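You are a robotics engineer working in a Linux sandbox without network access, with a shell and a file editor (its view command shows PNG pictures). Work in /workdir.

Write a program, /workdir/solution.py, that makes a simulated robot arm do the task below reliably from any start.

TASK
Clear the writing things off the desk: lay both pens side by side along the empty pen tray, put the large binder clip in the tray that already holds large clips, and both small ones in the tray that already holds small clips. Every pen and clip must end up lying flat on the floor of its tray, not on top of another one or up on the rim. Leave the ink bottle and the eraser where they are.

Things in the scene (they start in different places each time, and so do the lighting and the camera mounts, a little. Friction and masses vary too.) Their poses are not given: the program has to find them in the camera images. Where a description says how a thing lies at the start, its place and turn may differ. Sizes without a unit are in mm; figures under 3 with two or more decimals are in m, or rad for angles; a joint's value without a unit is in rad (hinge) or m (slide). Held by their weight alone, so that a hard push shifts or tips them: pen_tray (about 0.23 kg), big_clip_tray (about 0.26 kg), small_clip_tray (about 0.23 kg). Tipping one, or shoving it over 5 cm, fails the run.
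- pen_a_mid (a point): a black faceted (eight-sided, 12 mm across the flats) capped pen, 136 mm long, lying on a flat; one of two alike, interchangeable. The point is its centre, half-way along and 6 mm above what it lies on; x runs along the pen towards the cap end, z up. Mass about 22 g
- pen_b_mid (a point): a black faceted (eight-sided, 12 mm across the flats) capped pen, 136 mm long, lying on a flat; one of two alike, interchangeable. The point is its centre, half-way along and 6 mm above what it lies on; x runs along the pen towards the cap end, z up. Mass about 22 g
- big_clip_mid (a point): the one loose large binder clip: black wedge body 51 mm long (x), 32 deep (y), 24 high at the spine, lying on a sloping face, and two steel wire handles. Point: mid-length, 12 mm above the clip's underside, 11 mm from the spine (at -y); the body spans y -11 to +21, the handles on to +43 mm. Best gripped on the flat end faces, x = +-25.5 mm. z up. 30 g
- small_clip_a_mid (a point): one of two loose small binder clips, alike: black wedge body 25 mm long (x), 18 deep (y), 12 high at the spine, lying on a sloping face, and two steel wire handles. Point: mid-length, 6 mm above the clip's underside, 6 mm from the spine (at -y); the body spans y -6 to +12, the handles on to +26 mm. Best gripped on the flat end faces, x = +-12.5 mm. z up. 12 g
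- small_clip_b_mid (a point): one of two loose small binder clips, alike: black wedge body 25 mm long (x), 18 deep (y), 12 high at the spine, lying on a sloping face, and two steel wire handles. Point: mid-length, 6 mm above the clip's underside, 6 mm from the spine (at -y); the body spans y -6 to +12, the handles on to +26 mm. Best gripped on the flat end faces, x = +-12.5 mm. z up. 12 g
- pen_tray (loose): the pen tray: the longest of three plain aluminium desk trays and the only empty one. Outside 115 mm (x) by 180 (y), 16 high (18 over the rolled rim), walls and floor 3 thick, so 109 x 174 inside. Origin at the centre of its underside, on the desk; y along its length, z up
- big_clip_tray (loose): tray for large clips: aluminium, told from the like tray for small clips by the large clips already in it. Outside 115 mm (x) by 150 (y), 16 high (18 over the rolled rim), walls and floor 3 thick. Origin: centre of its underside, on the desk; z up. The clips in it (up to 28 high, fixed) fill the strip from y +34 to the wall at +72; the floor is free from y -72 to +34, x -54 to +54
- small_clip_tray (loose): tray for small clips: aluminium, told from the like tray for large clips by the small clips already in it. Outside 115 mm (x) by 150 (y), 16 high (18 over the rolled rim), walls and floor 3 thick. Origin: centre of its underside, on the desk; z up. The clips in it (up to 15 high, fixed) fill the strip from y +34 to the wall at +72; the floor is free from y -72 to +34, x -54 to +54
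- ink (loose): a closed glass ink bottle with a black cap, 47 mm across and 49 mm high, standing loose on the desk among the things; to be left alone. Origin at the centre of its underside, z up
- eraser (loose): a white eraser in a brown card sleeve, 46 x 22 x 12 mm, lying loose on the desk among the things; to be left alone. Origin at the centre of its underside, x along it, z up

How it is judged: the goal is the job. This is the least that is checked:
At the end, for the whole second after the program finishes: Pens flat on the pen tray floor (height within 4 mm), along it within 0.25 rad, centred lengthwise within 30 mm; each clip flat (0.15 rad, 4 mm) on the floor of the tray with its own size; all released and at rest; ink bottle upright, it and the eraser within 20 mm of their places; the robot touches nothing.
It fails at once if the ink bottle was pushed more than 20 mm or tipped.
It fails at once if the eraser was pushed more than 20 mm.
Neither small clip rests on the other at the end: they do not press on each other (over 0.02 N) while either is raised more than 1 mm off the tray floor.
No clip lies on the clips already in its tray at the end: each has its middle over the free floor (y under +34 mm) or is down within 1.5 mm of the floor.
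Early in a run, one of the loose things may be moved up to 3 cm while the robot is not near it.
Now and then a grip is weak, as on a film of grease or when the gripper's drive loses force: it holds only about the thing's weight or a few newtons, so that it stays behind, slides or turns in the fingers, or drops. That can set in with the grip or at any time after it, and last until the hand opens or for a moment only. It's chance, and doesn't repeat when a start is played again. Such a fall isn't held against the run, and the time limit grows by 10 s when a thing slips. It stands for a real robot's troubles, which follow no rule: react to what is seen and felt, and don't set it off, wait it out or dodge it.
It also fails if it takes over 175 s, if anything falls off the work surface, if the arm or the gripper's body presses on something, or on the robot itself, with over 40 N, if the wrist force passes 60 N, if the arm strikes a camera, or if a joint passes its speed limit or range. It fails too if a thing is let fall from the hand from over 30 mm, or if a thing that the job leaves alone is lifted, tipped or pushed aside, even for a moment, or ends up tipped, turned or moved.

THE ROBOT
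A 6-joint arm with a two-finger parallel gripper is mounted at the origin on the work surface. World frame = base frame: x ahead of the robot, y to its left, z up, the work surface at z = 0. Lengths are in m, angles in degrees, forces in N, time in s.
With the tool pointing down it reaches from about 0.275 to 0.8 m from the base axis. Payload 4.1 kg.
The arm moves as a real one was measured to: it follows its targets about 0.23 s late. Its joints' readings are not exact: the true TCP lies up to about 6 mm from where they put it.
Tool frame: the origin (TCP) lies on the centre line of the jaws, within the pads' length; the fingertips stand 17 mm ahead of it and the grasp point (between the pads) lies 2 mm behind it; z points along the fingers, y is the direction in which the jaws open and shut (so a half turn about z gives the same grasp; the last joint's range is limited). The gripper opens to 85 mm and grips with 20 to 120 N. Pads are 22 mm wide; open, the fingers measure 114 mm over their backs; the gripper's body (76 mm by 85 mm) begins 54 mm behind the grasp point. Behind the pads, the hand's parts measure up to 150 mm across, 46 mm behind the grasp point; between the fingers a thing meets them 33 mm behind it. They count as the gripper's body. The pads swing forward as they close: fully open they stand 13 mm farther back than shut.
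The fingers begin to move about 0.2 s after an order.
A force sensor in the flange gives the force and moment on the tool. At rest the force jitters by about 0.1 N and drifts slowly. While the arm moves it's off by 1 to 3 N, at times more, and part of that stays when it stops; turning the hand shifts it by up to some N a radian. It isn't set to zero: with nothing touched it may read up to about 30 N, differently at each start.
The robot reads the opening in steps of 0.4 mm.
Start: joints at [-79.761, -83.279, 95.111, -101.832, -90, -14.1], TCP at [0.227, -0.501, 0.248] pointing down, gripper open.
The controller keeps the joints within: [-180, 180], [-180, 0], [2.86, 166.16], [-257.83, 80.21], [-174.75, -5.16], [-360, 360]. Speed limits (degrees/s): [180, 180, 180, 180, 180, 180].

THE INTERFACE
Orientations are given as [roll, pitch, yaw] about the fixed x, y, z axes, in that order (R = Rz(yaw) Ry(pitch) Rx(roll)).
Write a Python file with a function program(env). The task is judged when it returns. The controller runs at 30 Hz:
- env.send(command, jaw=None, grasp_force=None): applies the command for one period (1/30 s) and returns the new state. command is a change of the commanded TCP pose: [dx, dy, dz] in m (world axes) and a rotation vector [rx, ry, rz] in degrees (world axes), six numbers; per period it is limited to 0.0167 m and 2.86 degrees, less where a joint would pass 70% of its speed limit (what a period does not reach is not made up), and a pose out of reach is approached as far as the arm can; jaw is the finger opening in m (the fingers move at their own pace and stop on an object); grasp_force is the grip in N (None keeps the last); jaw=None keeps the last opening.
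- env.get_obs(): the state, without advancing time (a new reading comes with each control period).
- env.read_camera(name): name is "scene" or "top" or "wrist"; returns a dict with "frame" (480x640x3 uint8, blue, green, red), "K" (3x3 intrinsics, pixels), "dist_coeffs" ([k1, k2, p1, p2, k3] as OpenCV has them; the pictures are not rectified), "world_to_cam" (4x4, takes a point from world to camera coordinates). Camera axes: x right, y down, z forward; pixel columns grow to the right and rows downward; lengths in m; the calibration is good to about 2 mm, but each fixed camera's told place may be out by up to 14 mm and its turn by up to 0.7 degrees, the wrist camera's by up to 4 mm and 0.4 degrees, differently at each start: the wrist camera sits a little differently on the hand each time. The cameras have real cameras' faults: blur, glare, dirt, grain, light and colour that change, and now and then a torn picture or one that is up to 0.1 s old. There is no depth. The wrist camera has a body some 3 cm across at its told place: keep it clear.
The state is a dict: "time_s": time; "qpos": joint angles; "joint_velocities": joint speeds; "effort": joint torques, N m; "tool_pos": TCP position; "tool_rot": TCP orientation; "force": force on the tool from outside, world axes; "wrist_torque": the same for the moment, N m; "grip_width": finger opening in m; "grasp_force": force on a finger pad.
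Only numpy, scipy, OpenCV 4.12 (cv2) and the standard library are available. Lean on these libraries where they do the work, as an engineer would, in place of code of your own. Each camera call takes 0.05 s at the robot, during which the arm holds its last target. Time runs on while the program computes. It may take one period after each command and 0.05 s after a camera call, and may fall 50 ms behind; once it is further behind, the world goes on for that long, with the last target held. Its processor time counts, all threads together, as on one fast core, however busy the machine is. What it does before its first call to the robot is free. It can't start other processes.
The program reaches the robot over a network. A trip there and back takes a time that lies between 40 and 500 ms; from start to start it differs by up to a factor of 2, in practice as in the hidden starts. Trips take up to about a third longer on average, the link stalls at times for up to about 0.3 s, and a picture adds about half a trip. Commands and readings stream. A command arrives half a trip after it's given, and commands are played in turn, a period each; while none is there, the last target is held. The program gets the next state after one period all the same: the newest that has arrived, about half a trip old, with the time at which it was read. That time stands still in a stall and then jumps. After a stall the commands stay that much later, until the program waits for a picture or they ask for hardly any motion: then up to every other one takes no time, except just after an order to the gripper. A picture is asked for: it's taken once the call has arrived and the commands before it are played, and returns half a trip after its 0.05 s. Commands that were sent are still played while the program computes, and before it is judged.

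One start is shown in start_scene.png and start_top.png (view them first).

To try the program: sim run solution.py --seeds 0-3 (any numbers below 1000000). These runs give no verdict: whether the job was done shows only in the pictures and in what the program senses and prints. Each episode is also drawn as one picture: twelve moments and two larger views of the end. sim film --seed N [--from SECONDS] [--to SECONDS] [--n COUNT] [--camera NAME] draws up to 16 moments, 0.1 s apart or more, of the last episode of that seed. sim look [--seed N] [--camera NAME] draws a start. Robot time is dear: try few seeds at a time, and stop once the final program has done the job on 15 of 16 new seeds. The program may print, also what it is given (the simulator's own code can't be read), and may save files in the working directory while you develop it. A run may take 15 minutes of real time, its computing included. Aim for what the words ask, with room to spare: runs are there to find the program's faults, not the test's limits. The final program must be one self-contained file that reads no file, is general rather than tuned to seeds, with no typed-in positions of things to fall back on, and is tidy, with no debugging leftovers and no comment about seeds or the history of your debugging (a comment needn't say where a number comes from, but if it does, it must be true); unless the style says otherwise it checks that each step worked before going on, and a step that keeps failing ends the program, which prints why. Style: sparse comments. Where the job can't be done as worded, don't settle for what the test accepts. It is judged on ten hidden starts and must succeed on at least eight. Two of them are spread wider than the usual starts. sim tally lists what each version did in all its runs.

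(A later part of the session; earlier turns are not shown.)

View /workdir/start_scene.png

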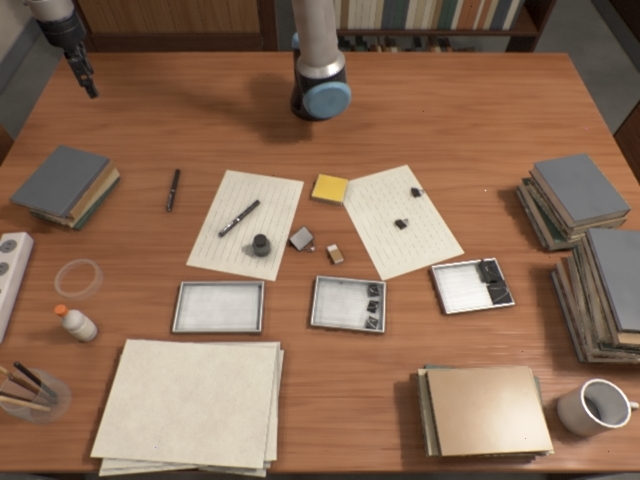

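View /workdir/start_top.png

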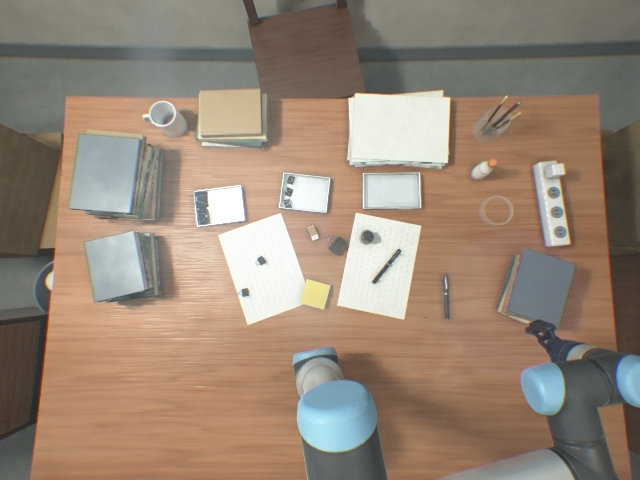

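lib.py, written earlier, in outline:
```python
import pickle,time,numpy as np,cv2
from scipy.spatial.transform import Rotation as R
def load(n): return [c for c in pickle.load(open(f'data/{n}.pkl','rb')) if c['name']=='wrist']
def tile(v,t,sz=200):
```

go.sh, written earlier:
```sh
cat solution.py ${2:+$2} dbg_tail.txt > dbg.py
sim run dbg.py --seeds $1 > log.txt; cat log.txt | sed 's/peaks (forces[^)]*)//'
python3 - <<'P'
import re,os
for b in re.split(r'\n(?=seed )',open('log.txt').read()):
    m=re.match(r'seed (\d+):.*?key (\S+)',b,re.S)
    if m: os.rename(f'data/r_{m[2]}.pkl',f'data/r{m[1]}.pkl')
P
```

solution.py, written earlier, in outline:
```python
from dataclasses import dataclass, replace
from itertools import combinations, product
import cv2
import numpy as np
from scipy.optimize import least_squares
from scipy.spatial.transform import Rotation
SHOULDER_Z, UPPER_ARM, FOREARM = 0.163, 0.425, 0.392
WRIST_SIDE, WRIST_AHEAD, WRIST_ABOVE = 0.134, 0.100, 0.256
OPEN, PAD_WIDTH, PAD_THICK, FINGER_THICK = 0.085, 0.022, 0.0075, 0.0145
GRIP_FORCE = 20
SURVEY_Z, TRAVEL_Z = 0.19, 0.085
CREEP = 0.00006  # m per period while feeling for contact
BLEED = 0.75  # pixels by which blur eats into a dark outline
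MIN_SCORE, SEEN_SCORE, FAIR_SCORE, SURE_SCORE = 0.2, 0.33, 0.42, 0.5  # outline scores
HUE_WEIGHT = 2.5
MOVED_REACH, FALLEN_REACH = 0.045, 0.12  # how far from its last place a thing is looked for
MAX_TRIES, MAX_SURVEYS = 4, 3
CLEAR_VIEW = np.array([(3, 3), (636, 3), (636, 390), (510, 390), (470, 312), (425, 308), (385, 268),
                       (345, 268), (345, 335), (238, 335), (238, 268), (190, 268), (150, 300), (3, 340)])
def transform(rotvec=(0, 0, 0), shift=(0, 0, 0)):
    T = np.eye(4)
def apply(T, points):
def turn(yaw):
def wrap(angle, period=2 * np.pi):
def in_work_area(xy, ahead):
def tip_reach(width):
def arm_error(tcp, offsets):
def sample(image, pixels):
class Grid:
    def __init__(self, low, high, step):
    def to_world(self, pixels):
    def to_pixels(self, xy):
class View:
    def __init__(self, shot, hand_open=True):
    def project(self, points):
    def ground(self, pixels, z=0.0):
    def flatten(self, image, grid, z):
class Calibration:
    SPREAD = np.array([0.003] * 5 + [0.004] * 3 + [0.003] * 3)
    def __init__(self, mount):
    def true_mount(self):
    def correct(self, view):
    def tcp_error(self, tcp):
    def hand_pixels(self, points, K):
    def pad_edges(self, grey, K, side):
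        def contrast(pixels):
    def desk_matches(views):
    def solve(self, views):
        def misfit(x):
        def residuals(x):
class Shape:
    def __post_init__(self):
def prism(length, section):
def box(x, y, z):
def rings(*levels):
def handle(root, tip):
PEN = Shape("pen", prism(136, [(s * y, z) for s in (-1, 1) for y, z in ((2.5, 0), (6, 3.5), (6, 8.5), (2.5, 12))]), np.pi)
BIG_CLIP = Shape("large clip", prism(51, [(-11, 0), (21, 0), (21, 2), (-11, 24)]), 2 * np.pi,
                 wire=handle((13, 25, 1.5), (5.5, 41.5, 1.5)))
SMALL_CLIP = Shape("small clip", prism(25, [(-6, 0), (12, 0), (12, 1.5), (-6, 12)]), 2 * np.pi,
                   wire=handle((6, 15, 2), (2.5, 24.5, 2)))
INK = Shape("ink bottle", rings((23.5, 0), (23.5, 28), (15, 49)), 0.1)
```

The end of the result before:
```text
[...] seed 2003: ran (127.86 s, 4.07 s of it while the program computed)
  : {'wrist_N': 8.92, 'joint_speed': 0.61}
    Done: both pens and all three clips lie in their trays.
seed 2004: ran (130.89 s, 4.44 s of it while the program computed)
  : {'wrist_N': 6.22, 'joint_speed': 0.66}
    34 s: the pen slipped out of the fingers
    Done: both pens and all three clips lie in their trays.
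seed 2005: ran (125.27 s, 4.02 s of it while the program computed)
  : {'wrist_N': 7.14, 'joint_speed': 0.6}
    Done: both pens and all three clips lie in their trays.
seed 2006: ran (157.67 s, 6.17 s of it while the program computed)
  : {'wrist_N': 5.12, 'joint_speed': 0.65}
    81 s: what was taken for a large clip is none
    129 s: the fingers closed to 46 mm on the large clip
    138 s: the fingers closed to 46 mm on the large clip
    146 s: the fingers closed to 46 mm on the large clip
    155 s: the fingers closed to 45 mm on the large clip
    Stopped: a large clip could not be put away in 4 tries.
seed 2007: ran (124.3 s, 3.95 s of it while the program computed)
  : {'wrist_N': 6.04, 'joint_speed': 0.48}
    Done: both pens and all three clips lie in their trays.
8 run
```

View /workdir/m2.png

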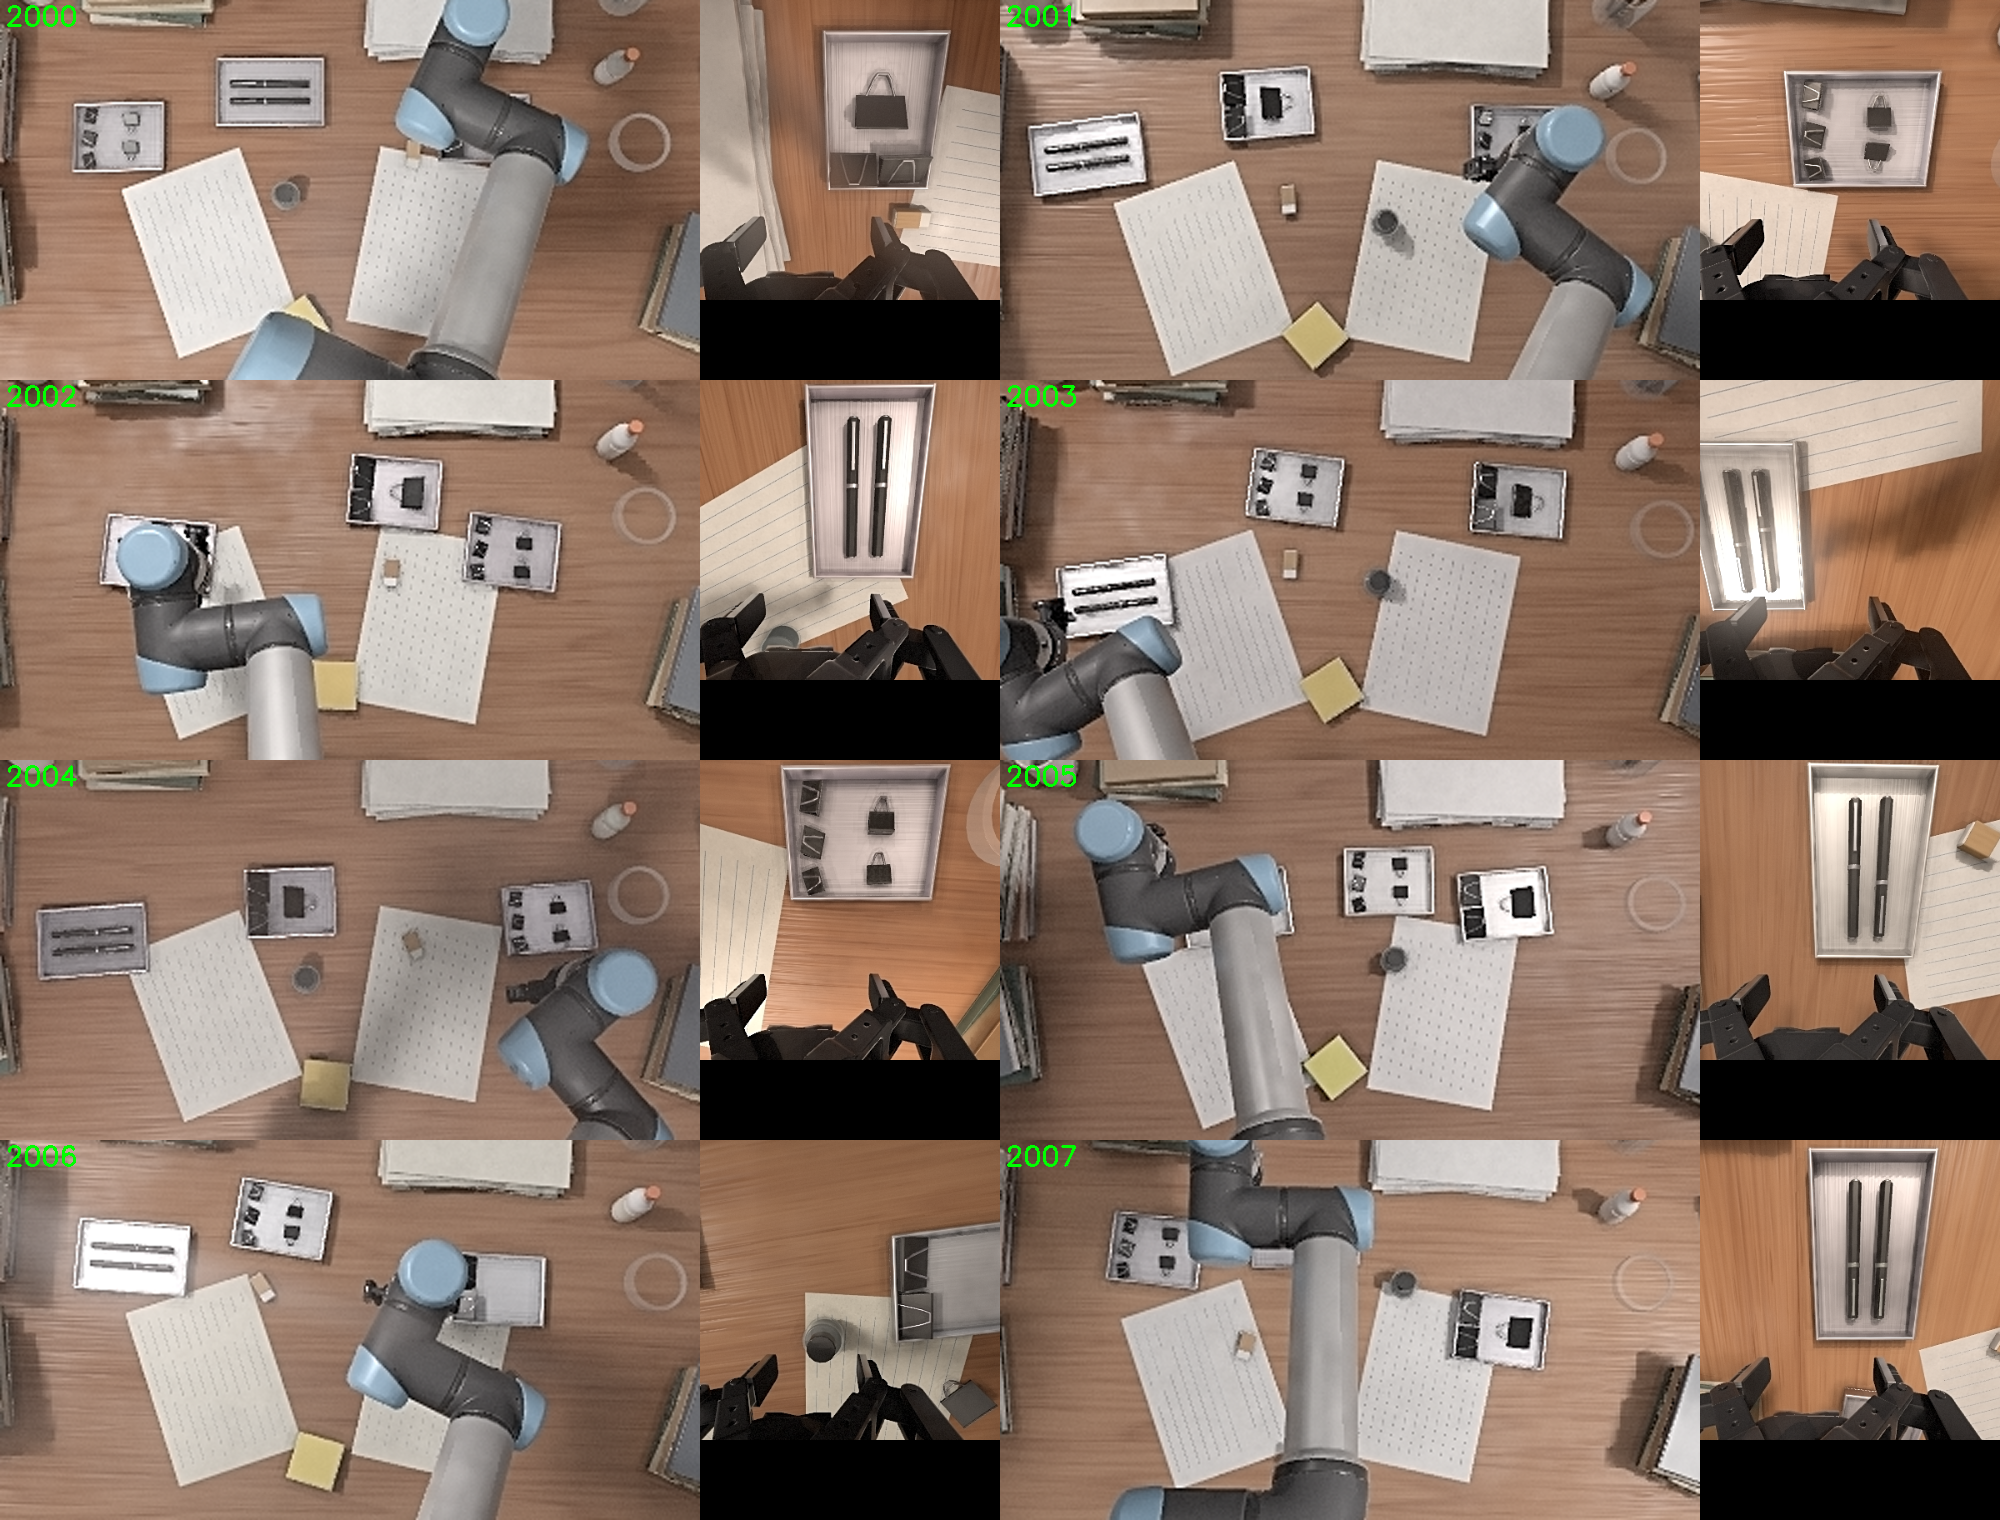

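```bash
cd /workdir; python3 - <<'E'
s=open('dbg_tail.txt').read()
s=s.replace("    _program(env)","""    last=[0]
    def fs(s,r,b,*a):
        if len(peak)>40 and abs(peak[-1]-np.median(peak[-40:]))>6: print('      F %.1f'%(peak[-1]-np.median(peak[-40:])),now(),s.position()*1e3,s.state['grip_width'])
    wrapm(Arm,'step',fs)
    wrapm(Calibration,'solve',lambda s,r,b,v:print('  cal',r,s.params*1e3,s.tcp_error(np.array([.28,-.2,.02]))*1e3,s.tcp_error(np.array([.65,.2,.02]))*1e3))
    _program(env)""")
open('dbg_tail.txt','w').write(s)
E
bash go.sh 2000,2001,2006
cat > b8.py <<'E'
from lib import *
from solution import *
T=[];Ms=[]
for n in (2000,2006):
    E=replay(n);V=E[0][1];M=DeskMap(V,(.17,-.57),(.82,.57));A=E[0][2][:3];print(n)
    Ms.append(cv2.cvtColor(cv2.resize((M.darkness*255).astype('u1'),(900,513)),8))
    for sh in (BIG_CLIP,INK):
        for i,p in enumerate(M.proposals(sh,4,A)):
            m=M.match(p);print(sh.name,p.xy*1e3,'%.2f'%p.score,m.xy*1e3,'%.2f'%m.score)
            if sh is BIG_CLIP and i<2: T+=[tile(v,m,300) for v in (sorted(facing(V,m,6),key=V.index)*3)[:6]]
cv2.imwrite('m.png',np.vstack([np.hstack(Ms)]+[np.hstack(T[i:i+6]) for i in range(0,len(T),6)]))
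E
python3 b8.py
```

View /workdir/m.png

```text
seed 2000: ran (167.68 s, 7.26 s of it while the program computed)
  : {'wrist_N': 19.63, 'joint_speed': 0.66}
  printed:
    key -0.00918
      cal True [ 7.1  4.3 -1.1  3.3 -1.8 -2.1 -0.6 -1.   0.3 -1.4  1.7] [-0.9  3.2 -3.6] [-2.9  0.6 -6.4]
      25.2 survey pen tray [687. 100.] 0 z0 s0.66; clip tray [611. 353.] 1 z0 s0.62; clip tray [ 626.6 -258.4] -2 z0 s0.60; pen [ 522.6 -103.9] 91 z0 s0.58; pen [493.1 136.6] 167 z0 s0.54; small clip [584.5 -73.3] 85 z0 s0.50; small clip [ 449.2 -221.1] 19 z0 s0.49; ink bottle [511.  73.] 0 z0 s0.45; note pad [294.8  50.8] 36 z0 s0.37; eraser [ 583.7 -141.2] 0 z0 s0.38
        30.1 track True pen [492.1 136.4] 167 z0 s0.51 moved 1.1 mm -0 deg
        33.8 pick w 11.1 open 28 clear 13.0 [0. 0.]
        39.3 creep 2.0 to 0.2
        43.0 track True pen [702. 100.] 90 z3 s0.51 moved 0.0 mm 0 deg
    43 s: a pen lies in its tray
        48.2 track True small clip [583.5 -73.8] 85 z0 s0.56 moved 1.2 mm 0 deg
        52.2 pick w 24.1 open 41 clear 26.4 [0. 0.]
        58.0 creep 2.0 to 0.3
        61.8 track True small clip [597.4 333.7] 94 z3 s0.49 moved 0.8 mm 3 deg
    61 s: a small clip lies in its tray
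        67.0 track True pen [ 521.6 -102.9] 91 z0 s0.49 moved 1.4 mm -0 deg
        67.3 track True eraser [ 579.3 -141.2] -3 z0 s0.42 moved 4.4 mm -4 deg
        71.1 pick w 11.1 open 28 clear 19.8 [0. 0.]
          F 10.6 74.6 [672.1 100.   24.2] 0.010665000000000001
          F 12.2 74.6 [672.1 100.   28.4] 0.010665000000000001
          F 14.3 74.7 [672.1 100.   28.4] 0.010665000000000001
          F 16.1 74.7 [672.1 100.   28.4] 0.010665000000000001
          F 17.1 74.7 [672.1 100.   28.4] 0.010665000000000001
          F 17.8 74.8 [672.1 100.   28.4] 0.010665000000000001
          F 18.5 74.8 [672.1 100.   28.4] 0.010665000000000001
          F 19.1 74.8 [672.1 100.   28.4] 0.010665000000000001
          F 17.4 74.9 [672.1 100.   28.4] 0.010665000000000001
          F 11.3 74.9 [672.1 100.   28.4] 0.010665000000000001
          F 6.1 76.1 [672.1 100.   25.2] 0.01027
          F 6.9 76.1 [672.1 100.   25.2] 0.01027
          F 7.6 76.1 [672.1 100.   25.1] 0.01027
          F 8.0 76.2 [672.1 100.   25.1] 0.01027
          F 8.7 76.2 [672.1 100.   25. ] 0.01027
          F 8.6 76.2 [672.1 100.   24.9] 0.01027
          F 9.1 76.2 [672.1 100.   24.9] 0.010665000000000001
          F 9.7 76.3 [672.1 100.   24.8] 0.010665000000000001
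          F 10.9 76.3 [672.1 100.   24.8] 0.010665000000000001
          F 11.4 76.4 [672.1 100.   24.7] 0.010665000000000001
          F 11.4 76.4 [672.1 100.   24.6] 0.010665000000000001
          F 12.0 76.4 [672.1 100.   24.6] 0.010665000000000001
          F 12.4 76.5 [672.1 100.   24.5] 0.010665000000000001
          F 12.5 76.5 [672.1 100.   24.5] 0.010665000000000001
          F 13.3 76.5 [672.1 100.   24.4] 0.010665000000000001
          F 13.1 76.5 [672.1 100.   24.3] 0.010665000000000001
          F 12.4 76.6 [672.1 100.   24.3] 0.010665000000000001
          F 11.3 76.6 [672.1 100.   24.2] 0.010665000000000001
          F 11.1 76.7 [672.1 100.   24.2] 0.010665000000000001
          F 10.6 76.7 [672.1 100.   24.1] 0.010665000000000001
          F 10.1 76.7 [672.1 100.   26.5] 0.010665000000000001
        76.7 creep 6.2 to 4.2
          F 9.8 76.8 [672.1 100.   26.5] 0.010665000000000001
          F 10.0 76.8 [672.1 100.   26.5] 0.010665000000000001
          F 9.8 76.8 [672.1 100.   26.5] 0.010665000000000001
          F 9.6 76.8 [672.1 100.   26.5] 0.010665000000000001
          F 9.8 76.9 [672.1 100.   26.5] 0.010665000000000001
          F 9.8 76.9 [672.1 100.   26.5] 0.010665000000000001
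          F 7.4 77.0 [672.1 100.   26.5] 0.010665000000000001
          F -6.4 77.1 [672.1 100.   26.5] 0.01027
          F -11.7 77.1 [672.1 100.   26.5] 0.013825
          F -12.0 77.2 [672.1 100.   26.5] 0.01896
          F -11.8 77.2 [672.1 100.   26.5] 0.02054
          F -11.8 77.2 [672.1 100.   26.6] 0.020935
          F -11.5 77.3 [672.1 100.   27.3] 0.020935
          F -11.5 77.3 [672.1 100.   29. ] 0.020935
          F -11.4 77.3 [672.1 100.   31.9] 0.020935
          F -11.4 77.4 [672.1 100.   36.1] 0.020935
          F -11.4 77.4 [672.1 100.   41.2] 0.020935
          F -11.7 77.4 [672.1 100.   46.9] 0.020935
          F -11.7 77.5 [672.1 100.   52.8] 0.020935
          F -11.6 77.5 [672.1 100.   58.6] 0.020935
          F -11.8 77.5 [672.1 100.   64.5] 0.020935
          F -11.7 77.6 [672.1 100.   70.2] 0.020935
          F -12.1 77.6 [672.2 100.   75.4] 0.020935
          F -12.4 77.6 [672.2 100.   79.5] 0.020935
          F -12.1 77.7 [672.2 100.   82.5] 0.020935
          F -9.6 77.7 [672.2 100.   84.1] 0.020935
        80.6 track True pen [672.6  99.4] 90 z3 s0.50 moved 0.8 mm -0 deg
    80 s: a pen lies in its tray
        86.1 track True small clip [ 448.6 -220.4] 21 z0 s0.43 moved 0.9 mm 2 deg
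        90.1 pick w 23.7 open 41 clear 83.9 [0. 0.]
    93 s: the small clip slipped out of the fingers
        99.0 track True small clip [ 448.6 -220.4] 21 z0 s0.44 moved 3.1 mm 0 deg
          F 9.9 102.0 [ 448.7 -220.5   18.8] 0.024095000000000002
        102.8 pick w 24.1 open 41 clear 83.9 [0. 0.]
        114.0 creep 2.0 to 0.2
        117.9 track False small clip [644.2 334.1] 91 z0 s0.44 moved 0.0 mm 0 deg
        123.3 track True small clip [646.1 334.9] 96 z3 s0.44 moved 2.1 mm 5 deg
    122 s: a small clip lies in its tray
      cal True [ 7.1  3.5 -0.2  3.2 -1.  -2.1 -0.7 -0.2  0.4 -1.3  1.9] [-0.8  3.  -3.4] [-2.8  0.6 -6.2]
      145.2 survey pen tray [687. 100.] 0 z0 s0.66; clip tray [610.6 352.6] 1 z0 s0.70; clip tray [ 626.6 -258.4] -2 z0 s0.60; pen [672.6  99.4] 90 z3 s0.50; pen [702. 100.] 90 z3 s0.51; small clip [597.4 333.7] 94 z3 s0.49; small clip [646.1 334.9] 96 z3 s0.44; large clip [319.  328.8] -164 z0 s0.48; ink bottle [511.  73.] 0 z0 s0.45; note pad [294.8  50.8] 36 z0 s0.37; eraser [ 579.3 -141.2] -3 z0 s0.42
        151.7 track True large clip [317.6 328.4] -163 z0 s0.50 moved 1.5 mm 1 deg
          F 20.7 154.8 [317.6 328.4  18.7] 0.05056
        155.6 pick w 50.2 open 67 clear 1000.0 [0. 0.]
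        162.3 creep 2.0 to 0.4
          F 6.2 162.5 [ 626.5 -262.2   22.1] 0.050165
        166.2 track True large clip [ 627.1 -261.2] 178 z3 s0.68 moved 1.2 mm 0 deg
    166 s: a large clip lies in its tray
    Done: both pens and all three clips lie in their trays.
seed 2001: ran (144.02 s, 5.08 s of it while the program computed)
  : {'wrist_N': 12.52, 'joint_speed': 0.65}
  printed:
    key -0.01270
      cal True [ 7.7  2.2 -0.1  3.3 -0.6  1.6  3.2 -1.6  2.  -3.4  0.3] [-0.5  2.4 -3.2] [-2.2  0.6 -6. ]
      23.8 survey pen tray [604.5 391.5] 8 z0 s0.80; clip tray [ 630. -318.] -1 z0 s0.80; clip tray [690.7  98.9] 5 z0 s0.75; pen [556.4 -97.9] 72 z0 s0.75; pen [572.8 166.7] 117 z0 s0.63; large clip [ 508.9 -238.7] -162 z0 s0.86; small clip [ 361.3 -229.1] -56 z0 s0.63; small clip [434.8 274.2] 12 z0 s0.72; ink bottle [490.4 -97.6] -4 z0 s0.50; note pad [307.3  19.9] 42 z0 s0.53; eraser [530.  62.] 4 z0 s0.70
        28.8 track True small clip [434.1 273.9] 10 z0 s0.76 moved 0.7 mm -2 deg
          F 10.9 31.8 [434.2 273.9  18.8] 0.024095000000000002
        32.6 pick w 24.1 open 41 clear 84.1 [0. 0.]
        39.1 creep 2.0 to 0.4
        42.7 track True small clip [ 615.5 -337.4] 84 z3 s0.72 moved 0.9 mm -5 deg
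    42 s: a small clip lies in its tray
        47.6 track True large clip [ 508.7 -239.3] -163 z0 s0.75 moved 0.6 mm -1 deg
        51.3 pick w 50.6 open 67 clear 16.1 [0. 0.]
        56.7 creep 2.0 to 0.6
        60.3 track True large clip [690.9  95.1] -173 z3 s0.83 moved 0.2 mm 2 deg
    60 s: a large clip lies in its tray
        64.8 track True pen [572.3 166.9] 116 z0 s0.49 moved 0.6 mm -1 deg
        68.5 pick w 11.1 open 28 clear 23.3 [0. 0.]
        73.5 creep 2.0 to 0.3
        77.1 track True pen [619.4 393.3] 98 z3 s0.62 moved 0.2 mm 0 deg
    77 s: a pen lies in its tray
        82.8 track True pen [555.3 -96.3] 74 z0 s0.71 moved 2.0 mm 1 deg
          F 10.5 85.7 [555.3 -96.3  19.2] 0.01106
        86.5 pick w 11.5 open 28 clear 10.1 [0. 0.]
        92.8 creep 2.0 to -1.1
        96.5 track True pen [589.5 390.4] 98 z3 s0.55 moved 1.0 mm 0 deg
    96 s: a pen lies in its tray
        102.8 track True small clip [ 361.9 -228.2] -53 z0 s0.38 moved 1.1 mm 3 deg
        106.5 pick w 11.8 open 41 clear 149.4 [0. 0.]
    106 s: the small clip slipped out of the fingers
        111.1 track True small clip [ 353.9 -235.8] 129 z0 s0.38 moved 10.3 mm -178 deg
        114.8 pick w 24.1 open 41 clear 161.1 [0. 0.]
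          F 9.8 118.2 [ 663.  -337.6   24. ] 0.024095000000000002
          F 10.4 118.2 [ 663.1 -337.6   35. ] 0.024095000000000002
          F 11.0 118.2 [ 663.1 -337.6   35. ] 0.024095000000000002
          F 10.9 118.2 [ 663.1 -337.6   35. ] 0.024095000000000002
          F 11.2 118.3 [ 663.1 -337.6   35. ] 0.024095000000000002
          F 10.7 118.3 [ 663.1 -337.6   35. ] 0.024095000000000002
          F 11.6 118.3 [ 663.1 -337.6   35. ] 0.024095000000000002
          F 10.1 118.4 [ 663.1 -337.6   35. ] 0.024095000000000002
          F 8.4 118.4 [ 663.1 -337.6   35. ] 0.024095000000000002
          F 6.1 120.4 [ 663.  -337.6   25.6] 0.024095000000000002
          F 6.5 120.4 [ 663.  -337.6   25.6] 0.024095000000000002
          F 7.3 120.5 [ 663.  -337.6   25.5] 0.024095000000000002
          F 8.0 120.5 [ 663.  -337.6   25.4] 0.024095000000000002
          F 9.2 120.6 [ 663.  -337.6   25.4] 0.024095000000000002
          F 9.0 120.6 [ 663.  -337.6   25.3] 0.024095000000000002
          F 9.7 120.6 [ 663.  -337.6   25.3] 0.024095000000000002
          F 10.7 120.7 [ 663.  -337.6   25.2] 0.024095000000000002
          F 11.0 120.7 [ 663.  -337.6   25.1] 0.024095000000000002
          F 11.3 120.7 [ 663.  -337.6   25.1] 0.024095000000000002
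          F 10.0 120.8 [ 663.  -337.6   25. ] 0.024095000000000002
          F 8.9 120.8 [ 663.  -337.6   25. ] 0.024095000000000002
          F 8.4 120.8 [ 663.  -337.6   24.9] 0.024095000000000002
          F 8.0 120.8 [ 663.  -337.6   24.9] 0.024095000000000002
          F 7.7 120.8 [ 663.  -337.6   24.9] 0.024095000000000002
          F 7.3 120.8 [ 663.  -337.6   24.9] 0.024095000000000002
          F 6.5 120.8 [ 663.  -337.6   24.9] 0.024095000000000002
          F 6.5 121.0 [ 663.  -337.6   24.9] 0.024095000000000002
          F 6.2 121.0 [ 663.  -337.6   24.8] 0.024095000000000002
          F 6.3 121.1 [ 663.  -337.6   24.8] 0.024095000000000002
        122.3 creep 13.1 to 2.9
          F -11.4 122.7 [ 663.  -337.6   24.7] 0.026465
          F -11.7 122.7 [ 663.  -337.6   24.7] 0.03239
          F -12.0 122.8 [ 663.  -337.6   24.7] 0.03397
          F -11.9 122.8 [ 663.  -337.6   24.9] 0.03397
          F -11.6 122.8 [ 663.  -337.6   25.5] 0.03397
          F -11.5 122.8 [ 663.  -337.6   27.1] 0.03397
          F -11.4 122.9 [ 663.  -337.6   29.8] 0.03397
          F -11.5 122.9 [ 663.  -337.6   33.7] 0.03397
          F -11.4 123.0 [ 663.  -337.6   38.6] 0.03397
          F -11.4 123.0 [ 663.  -337.6   43.9] 0.03397
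          F -11.5 123.0 [ 663.  -337.6   49.4] 0.03397
          F -12.2 123.1 [ 663.  -337.6   54.9] 0.03397
          F -12.2 123.1 [ 663.  -337.6   60.3] 0.03397
          F -13.0 123.1 [ 663.  -337.6   65.8] 0.03397
          F -12.7 123.1 [ 663.  -337.6   71.1] 0.03397
          F -12.1 123.2 [ 663.  -337.6   76. ] 0.03397
          F -11.4 123.2 [ 663.  -337.6   79.9] 0.03397
          F -9.9 123.3 [ 663.  -337.6   82.6] 0.03397
          F -8.7 123.3 [ 663.  -337.6   84.2] 0.03397
        126.1 track True small clip [ 672.6 -339.5] -100 z3 s0.47 moved 9.8 mm 171 deg
    126 s: the small clip does not lie properly in its tray
        130.8 track True small clip [ 671.9 -340. ] -103 z3 s0.39 moved 0.9 mm -3 deg
        134.4 pick w 24.9 open 33 clear 1.8 [ 0. -8.]
        138.9 creep 2.0 to 0.2
        142.6 track True small clip [ 651.6 -336.3] -77 z3 s0.53 moved 7.2 mm 14 deg
    142 s: a small clip lies in its tray
    Done: both pens and all three clips lie in their trays.
seed 2006: ran (157.64 s, 6.5 s of it while the program computed)
  : {'wrist_N': 4.95, 'joint_speed': 0.65}
  printed:
    key -0.01787
      cal True [ 7.1  3.6 -0.3  4.2 -1.5  2.4  5.6  2.2  1.2 -1.7  1. ] [-0.6  3.1 -3.4] [-2.8  0.8 -6.2]
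      23.8 survey pen tray [614.6 340.8] -2 z0 s0.75; clip tray [685.8  98.4] -8 z0 s0.78; clip tray [ 581.5 -259.5] -2 z0 s0.66; pen [458.7 185.7] 106 z0 s0.68; pen [ 414.9 -102.7] 77 z0 s0.75; large clip [538.5 -99.9] -102 z0 s0.40; small clip [524.1  87.4] 112 z0 s0.78; small clip [477.1  11.2] -16 z0 s0.66; ink bottle [ 419.  -279.4] -5 z0 s0.47; note pad [291.7  32.9] 73 z0 s0.53; eraser [572.  125.6] 36 z0 s0.67
        28.6 track True pen [457.7 187.1] 106 z0 s0.70 moved 1.7 mm 0 deg
        32.2 pick w 11.1 open 28 clear 89.3 [0. 0.]
        37.3 creep 2.0 to 0.3
        40.8 track True pen [629.5 337.8] 88 z3 s0.69 moved 2.4 mm 0 deg
    41 s: a pen lies in its tray
        46.2 track True small clip [522.8  85.8] 119 z0 s0.79 moved 2.0 mm 7 deg
        50.1 pick w 24.1 open 41 clear 27.3 [0. 0.]
        54.9 creep 2.0 to 0.4
        58.4 track True small clip [671.1  80.3] 84 z3 s0.80 moved 2.8 mm 2 deg
    58 s: a small clip lies in its tray
        63.5 track True small clip [477.7  11.5] -14 z0 s0.67 moved 0.6 mm 2 deg
        67.2 pick w 24.1 open 41 clear 47.0 [0. 0.]
        72.6 creep 2.0 to 0.4
        76.3 track True small clip [697.1  77.1] -100 z3 s0.74 moved 1.0 mm -2 deg
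    76 s: a small clip lies in its tray
        81.2 track True large clip [540.6 -97.3] 90 z0 s0.36 moved 3.4 mm -168 deg
    81 s: what was taken for a large clip is none
        86.0 track True pen [ 414.1 -103.2] 77 z0 s0.76 moved 0.8 mm 0 deg
        89.8 pick w 11.1 open 28 clear 106.5 [0. 0.]
        95.8 creep 2.0 to 0.2
        99.5 track True pen [599.7 341.7] 88 z3 s0.74 moved 0.4 mm -0 deg
    99 s: a pen lies in its tray
      cal True [ 8.8  2.9 -0.6  3.7 -2.1  1.7  5.6  2.   1.2 -1.8  0.5] [-0.6  2.9 -3.7] [-2.6  0.7 -7. ]
      120.3 survey pen tray [614.6 340.8] -2 z0 s0.75; clip tray [685.8  98.4] -8 z0 s0.78; clip tray [ 581.5 -259.5] -2 z0 s0.66; pen [629.5 337.8] 88 z3 s0.69; pen [599.7 341.7] 88 z3 s0.74; small clip [671.1  80.3] 84 z3 s0.80; small clip [697.1  77.1] -100 z3 s0.74; large clip [537.9 -99.6] -100 z0 s0.41; ink bottle [ 419.  -279.4] -5 z0 s0.47; note pad [291.7  32.9] 73 z0 s0.53; eraser [572.  125.6] 36 z0 s0.67
        125.2 track True large clip [542.6 -99.2] 83 z0 s0.35 moved 4.7 mm -177 deg
          F 21.6 128.1 [542.7 -99.2  18.7] 0.045425
    129 s: the fingers closed to 45 mm on the large clip
        133.9 track True large clip [540.7 -98.3] 85 z0 s0.37 moved 2.1 mm 2 deg
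    137 s: the fingers closed to 45 mm on the large clip
        142.6 track True large clip [ 542.2 -100.1] 82 z0 s0.38 moved 2.3 mm -4 deg
    146 s: the fingers closed to 45 mm on the large clip
        151.4 track True large clip [ 541.2 -100. ] 81 z0 s0.37 moved 1.0 mm -1 deg
    155 s: the fingers closed to 45 mm on the large clip
    Stopped: a large clip could not be put away in 4 tries.
seed 2000 drawn, picture: /workdir/pics/film_58_2000.png
seed 2001 drawn, picture: /workdir/pics/film_58_2001.png
seed 2006 drawn, picture: /workdir/pics/film_58_2006.png
3 run
2000
large clip [ 450.31 -232.53] 0.37 [ 441.39 -238.58] 0.15
large clip [582. -79.] 0.30 [584.49 -63.3 ] 0.18
large clip [522.37  68.44] 0.28 [518.1   60.97] 0.25
large clip [319.39 336.8 ] 0.24 [320.03 330.94] 0.46
ink bottle [320. 330.] 0.34 [323.37 322.57] 0.28
ink bottle [518.  68.] 0.31 [515.6  70.8] 0.41
ink bottle [ 446. -230.] 0.17 [ 442.4  -233.99] 0.10
2006
large clip [ 547.52 -103.55] 0.38 [538.88 -99.78] 0.41
large clip [482.82  12.66] 0.36 [474.77  27.75] 0.32
large clip [524.31  83.47] 0.35 [510.59  94.49] 0.35
large clip [ 422.85 -280.77] 0.32 [ 419.24 -282.7 ] 0.58
ink bottle [ 416. -284.] 0.40 [ 417. -278.] 0.50
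ink bottle [ 544. -104.] 0.37 [545.01 -93.4 ] 0.51
ink bottle [478.  14.] 0.16 [467.39  17.41] 0.19
ink bottle [518.  90.] 0.14 [508.57  96.63] 0.17
```

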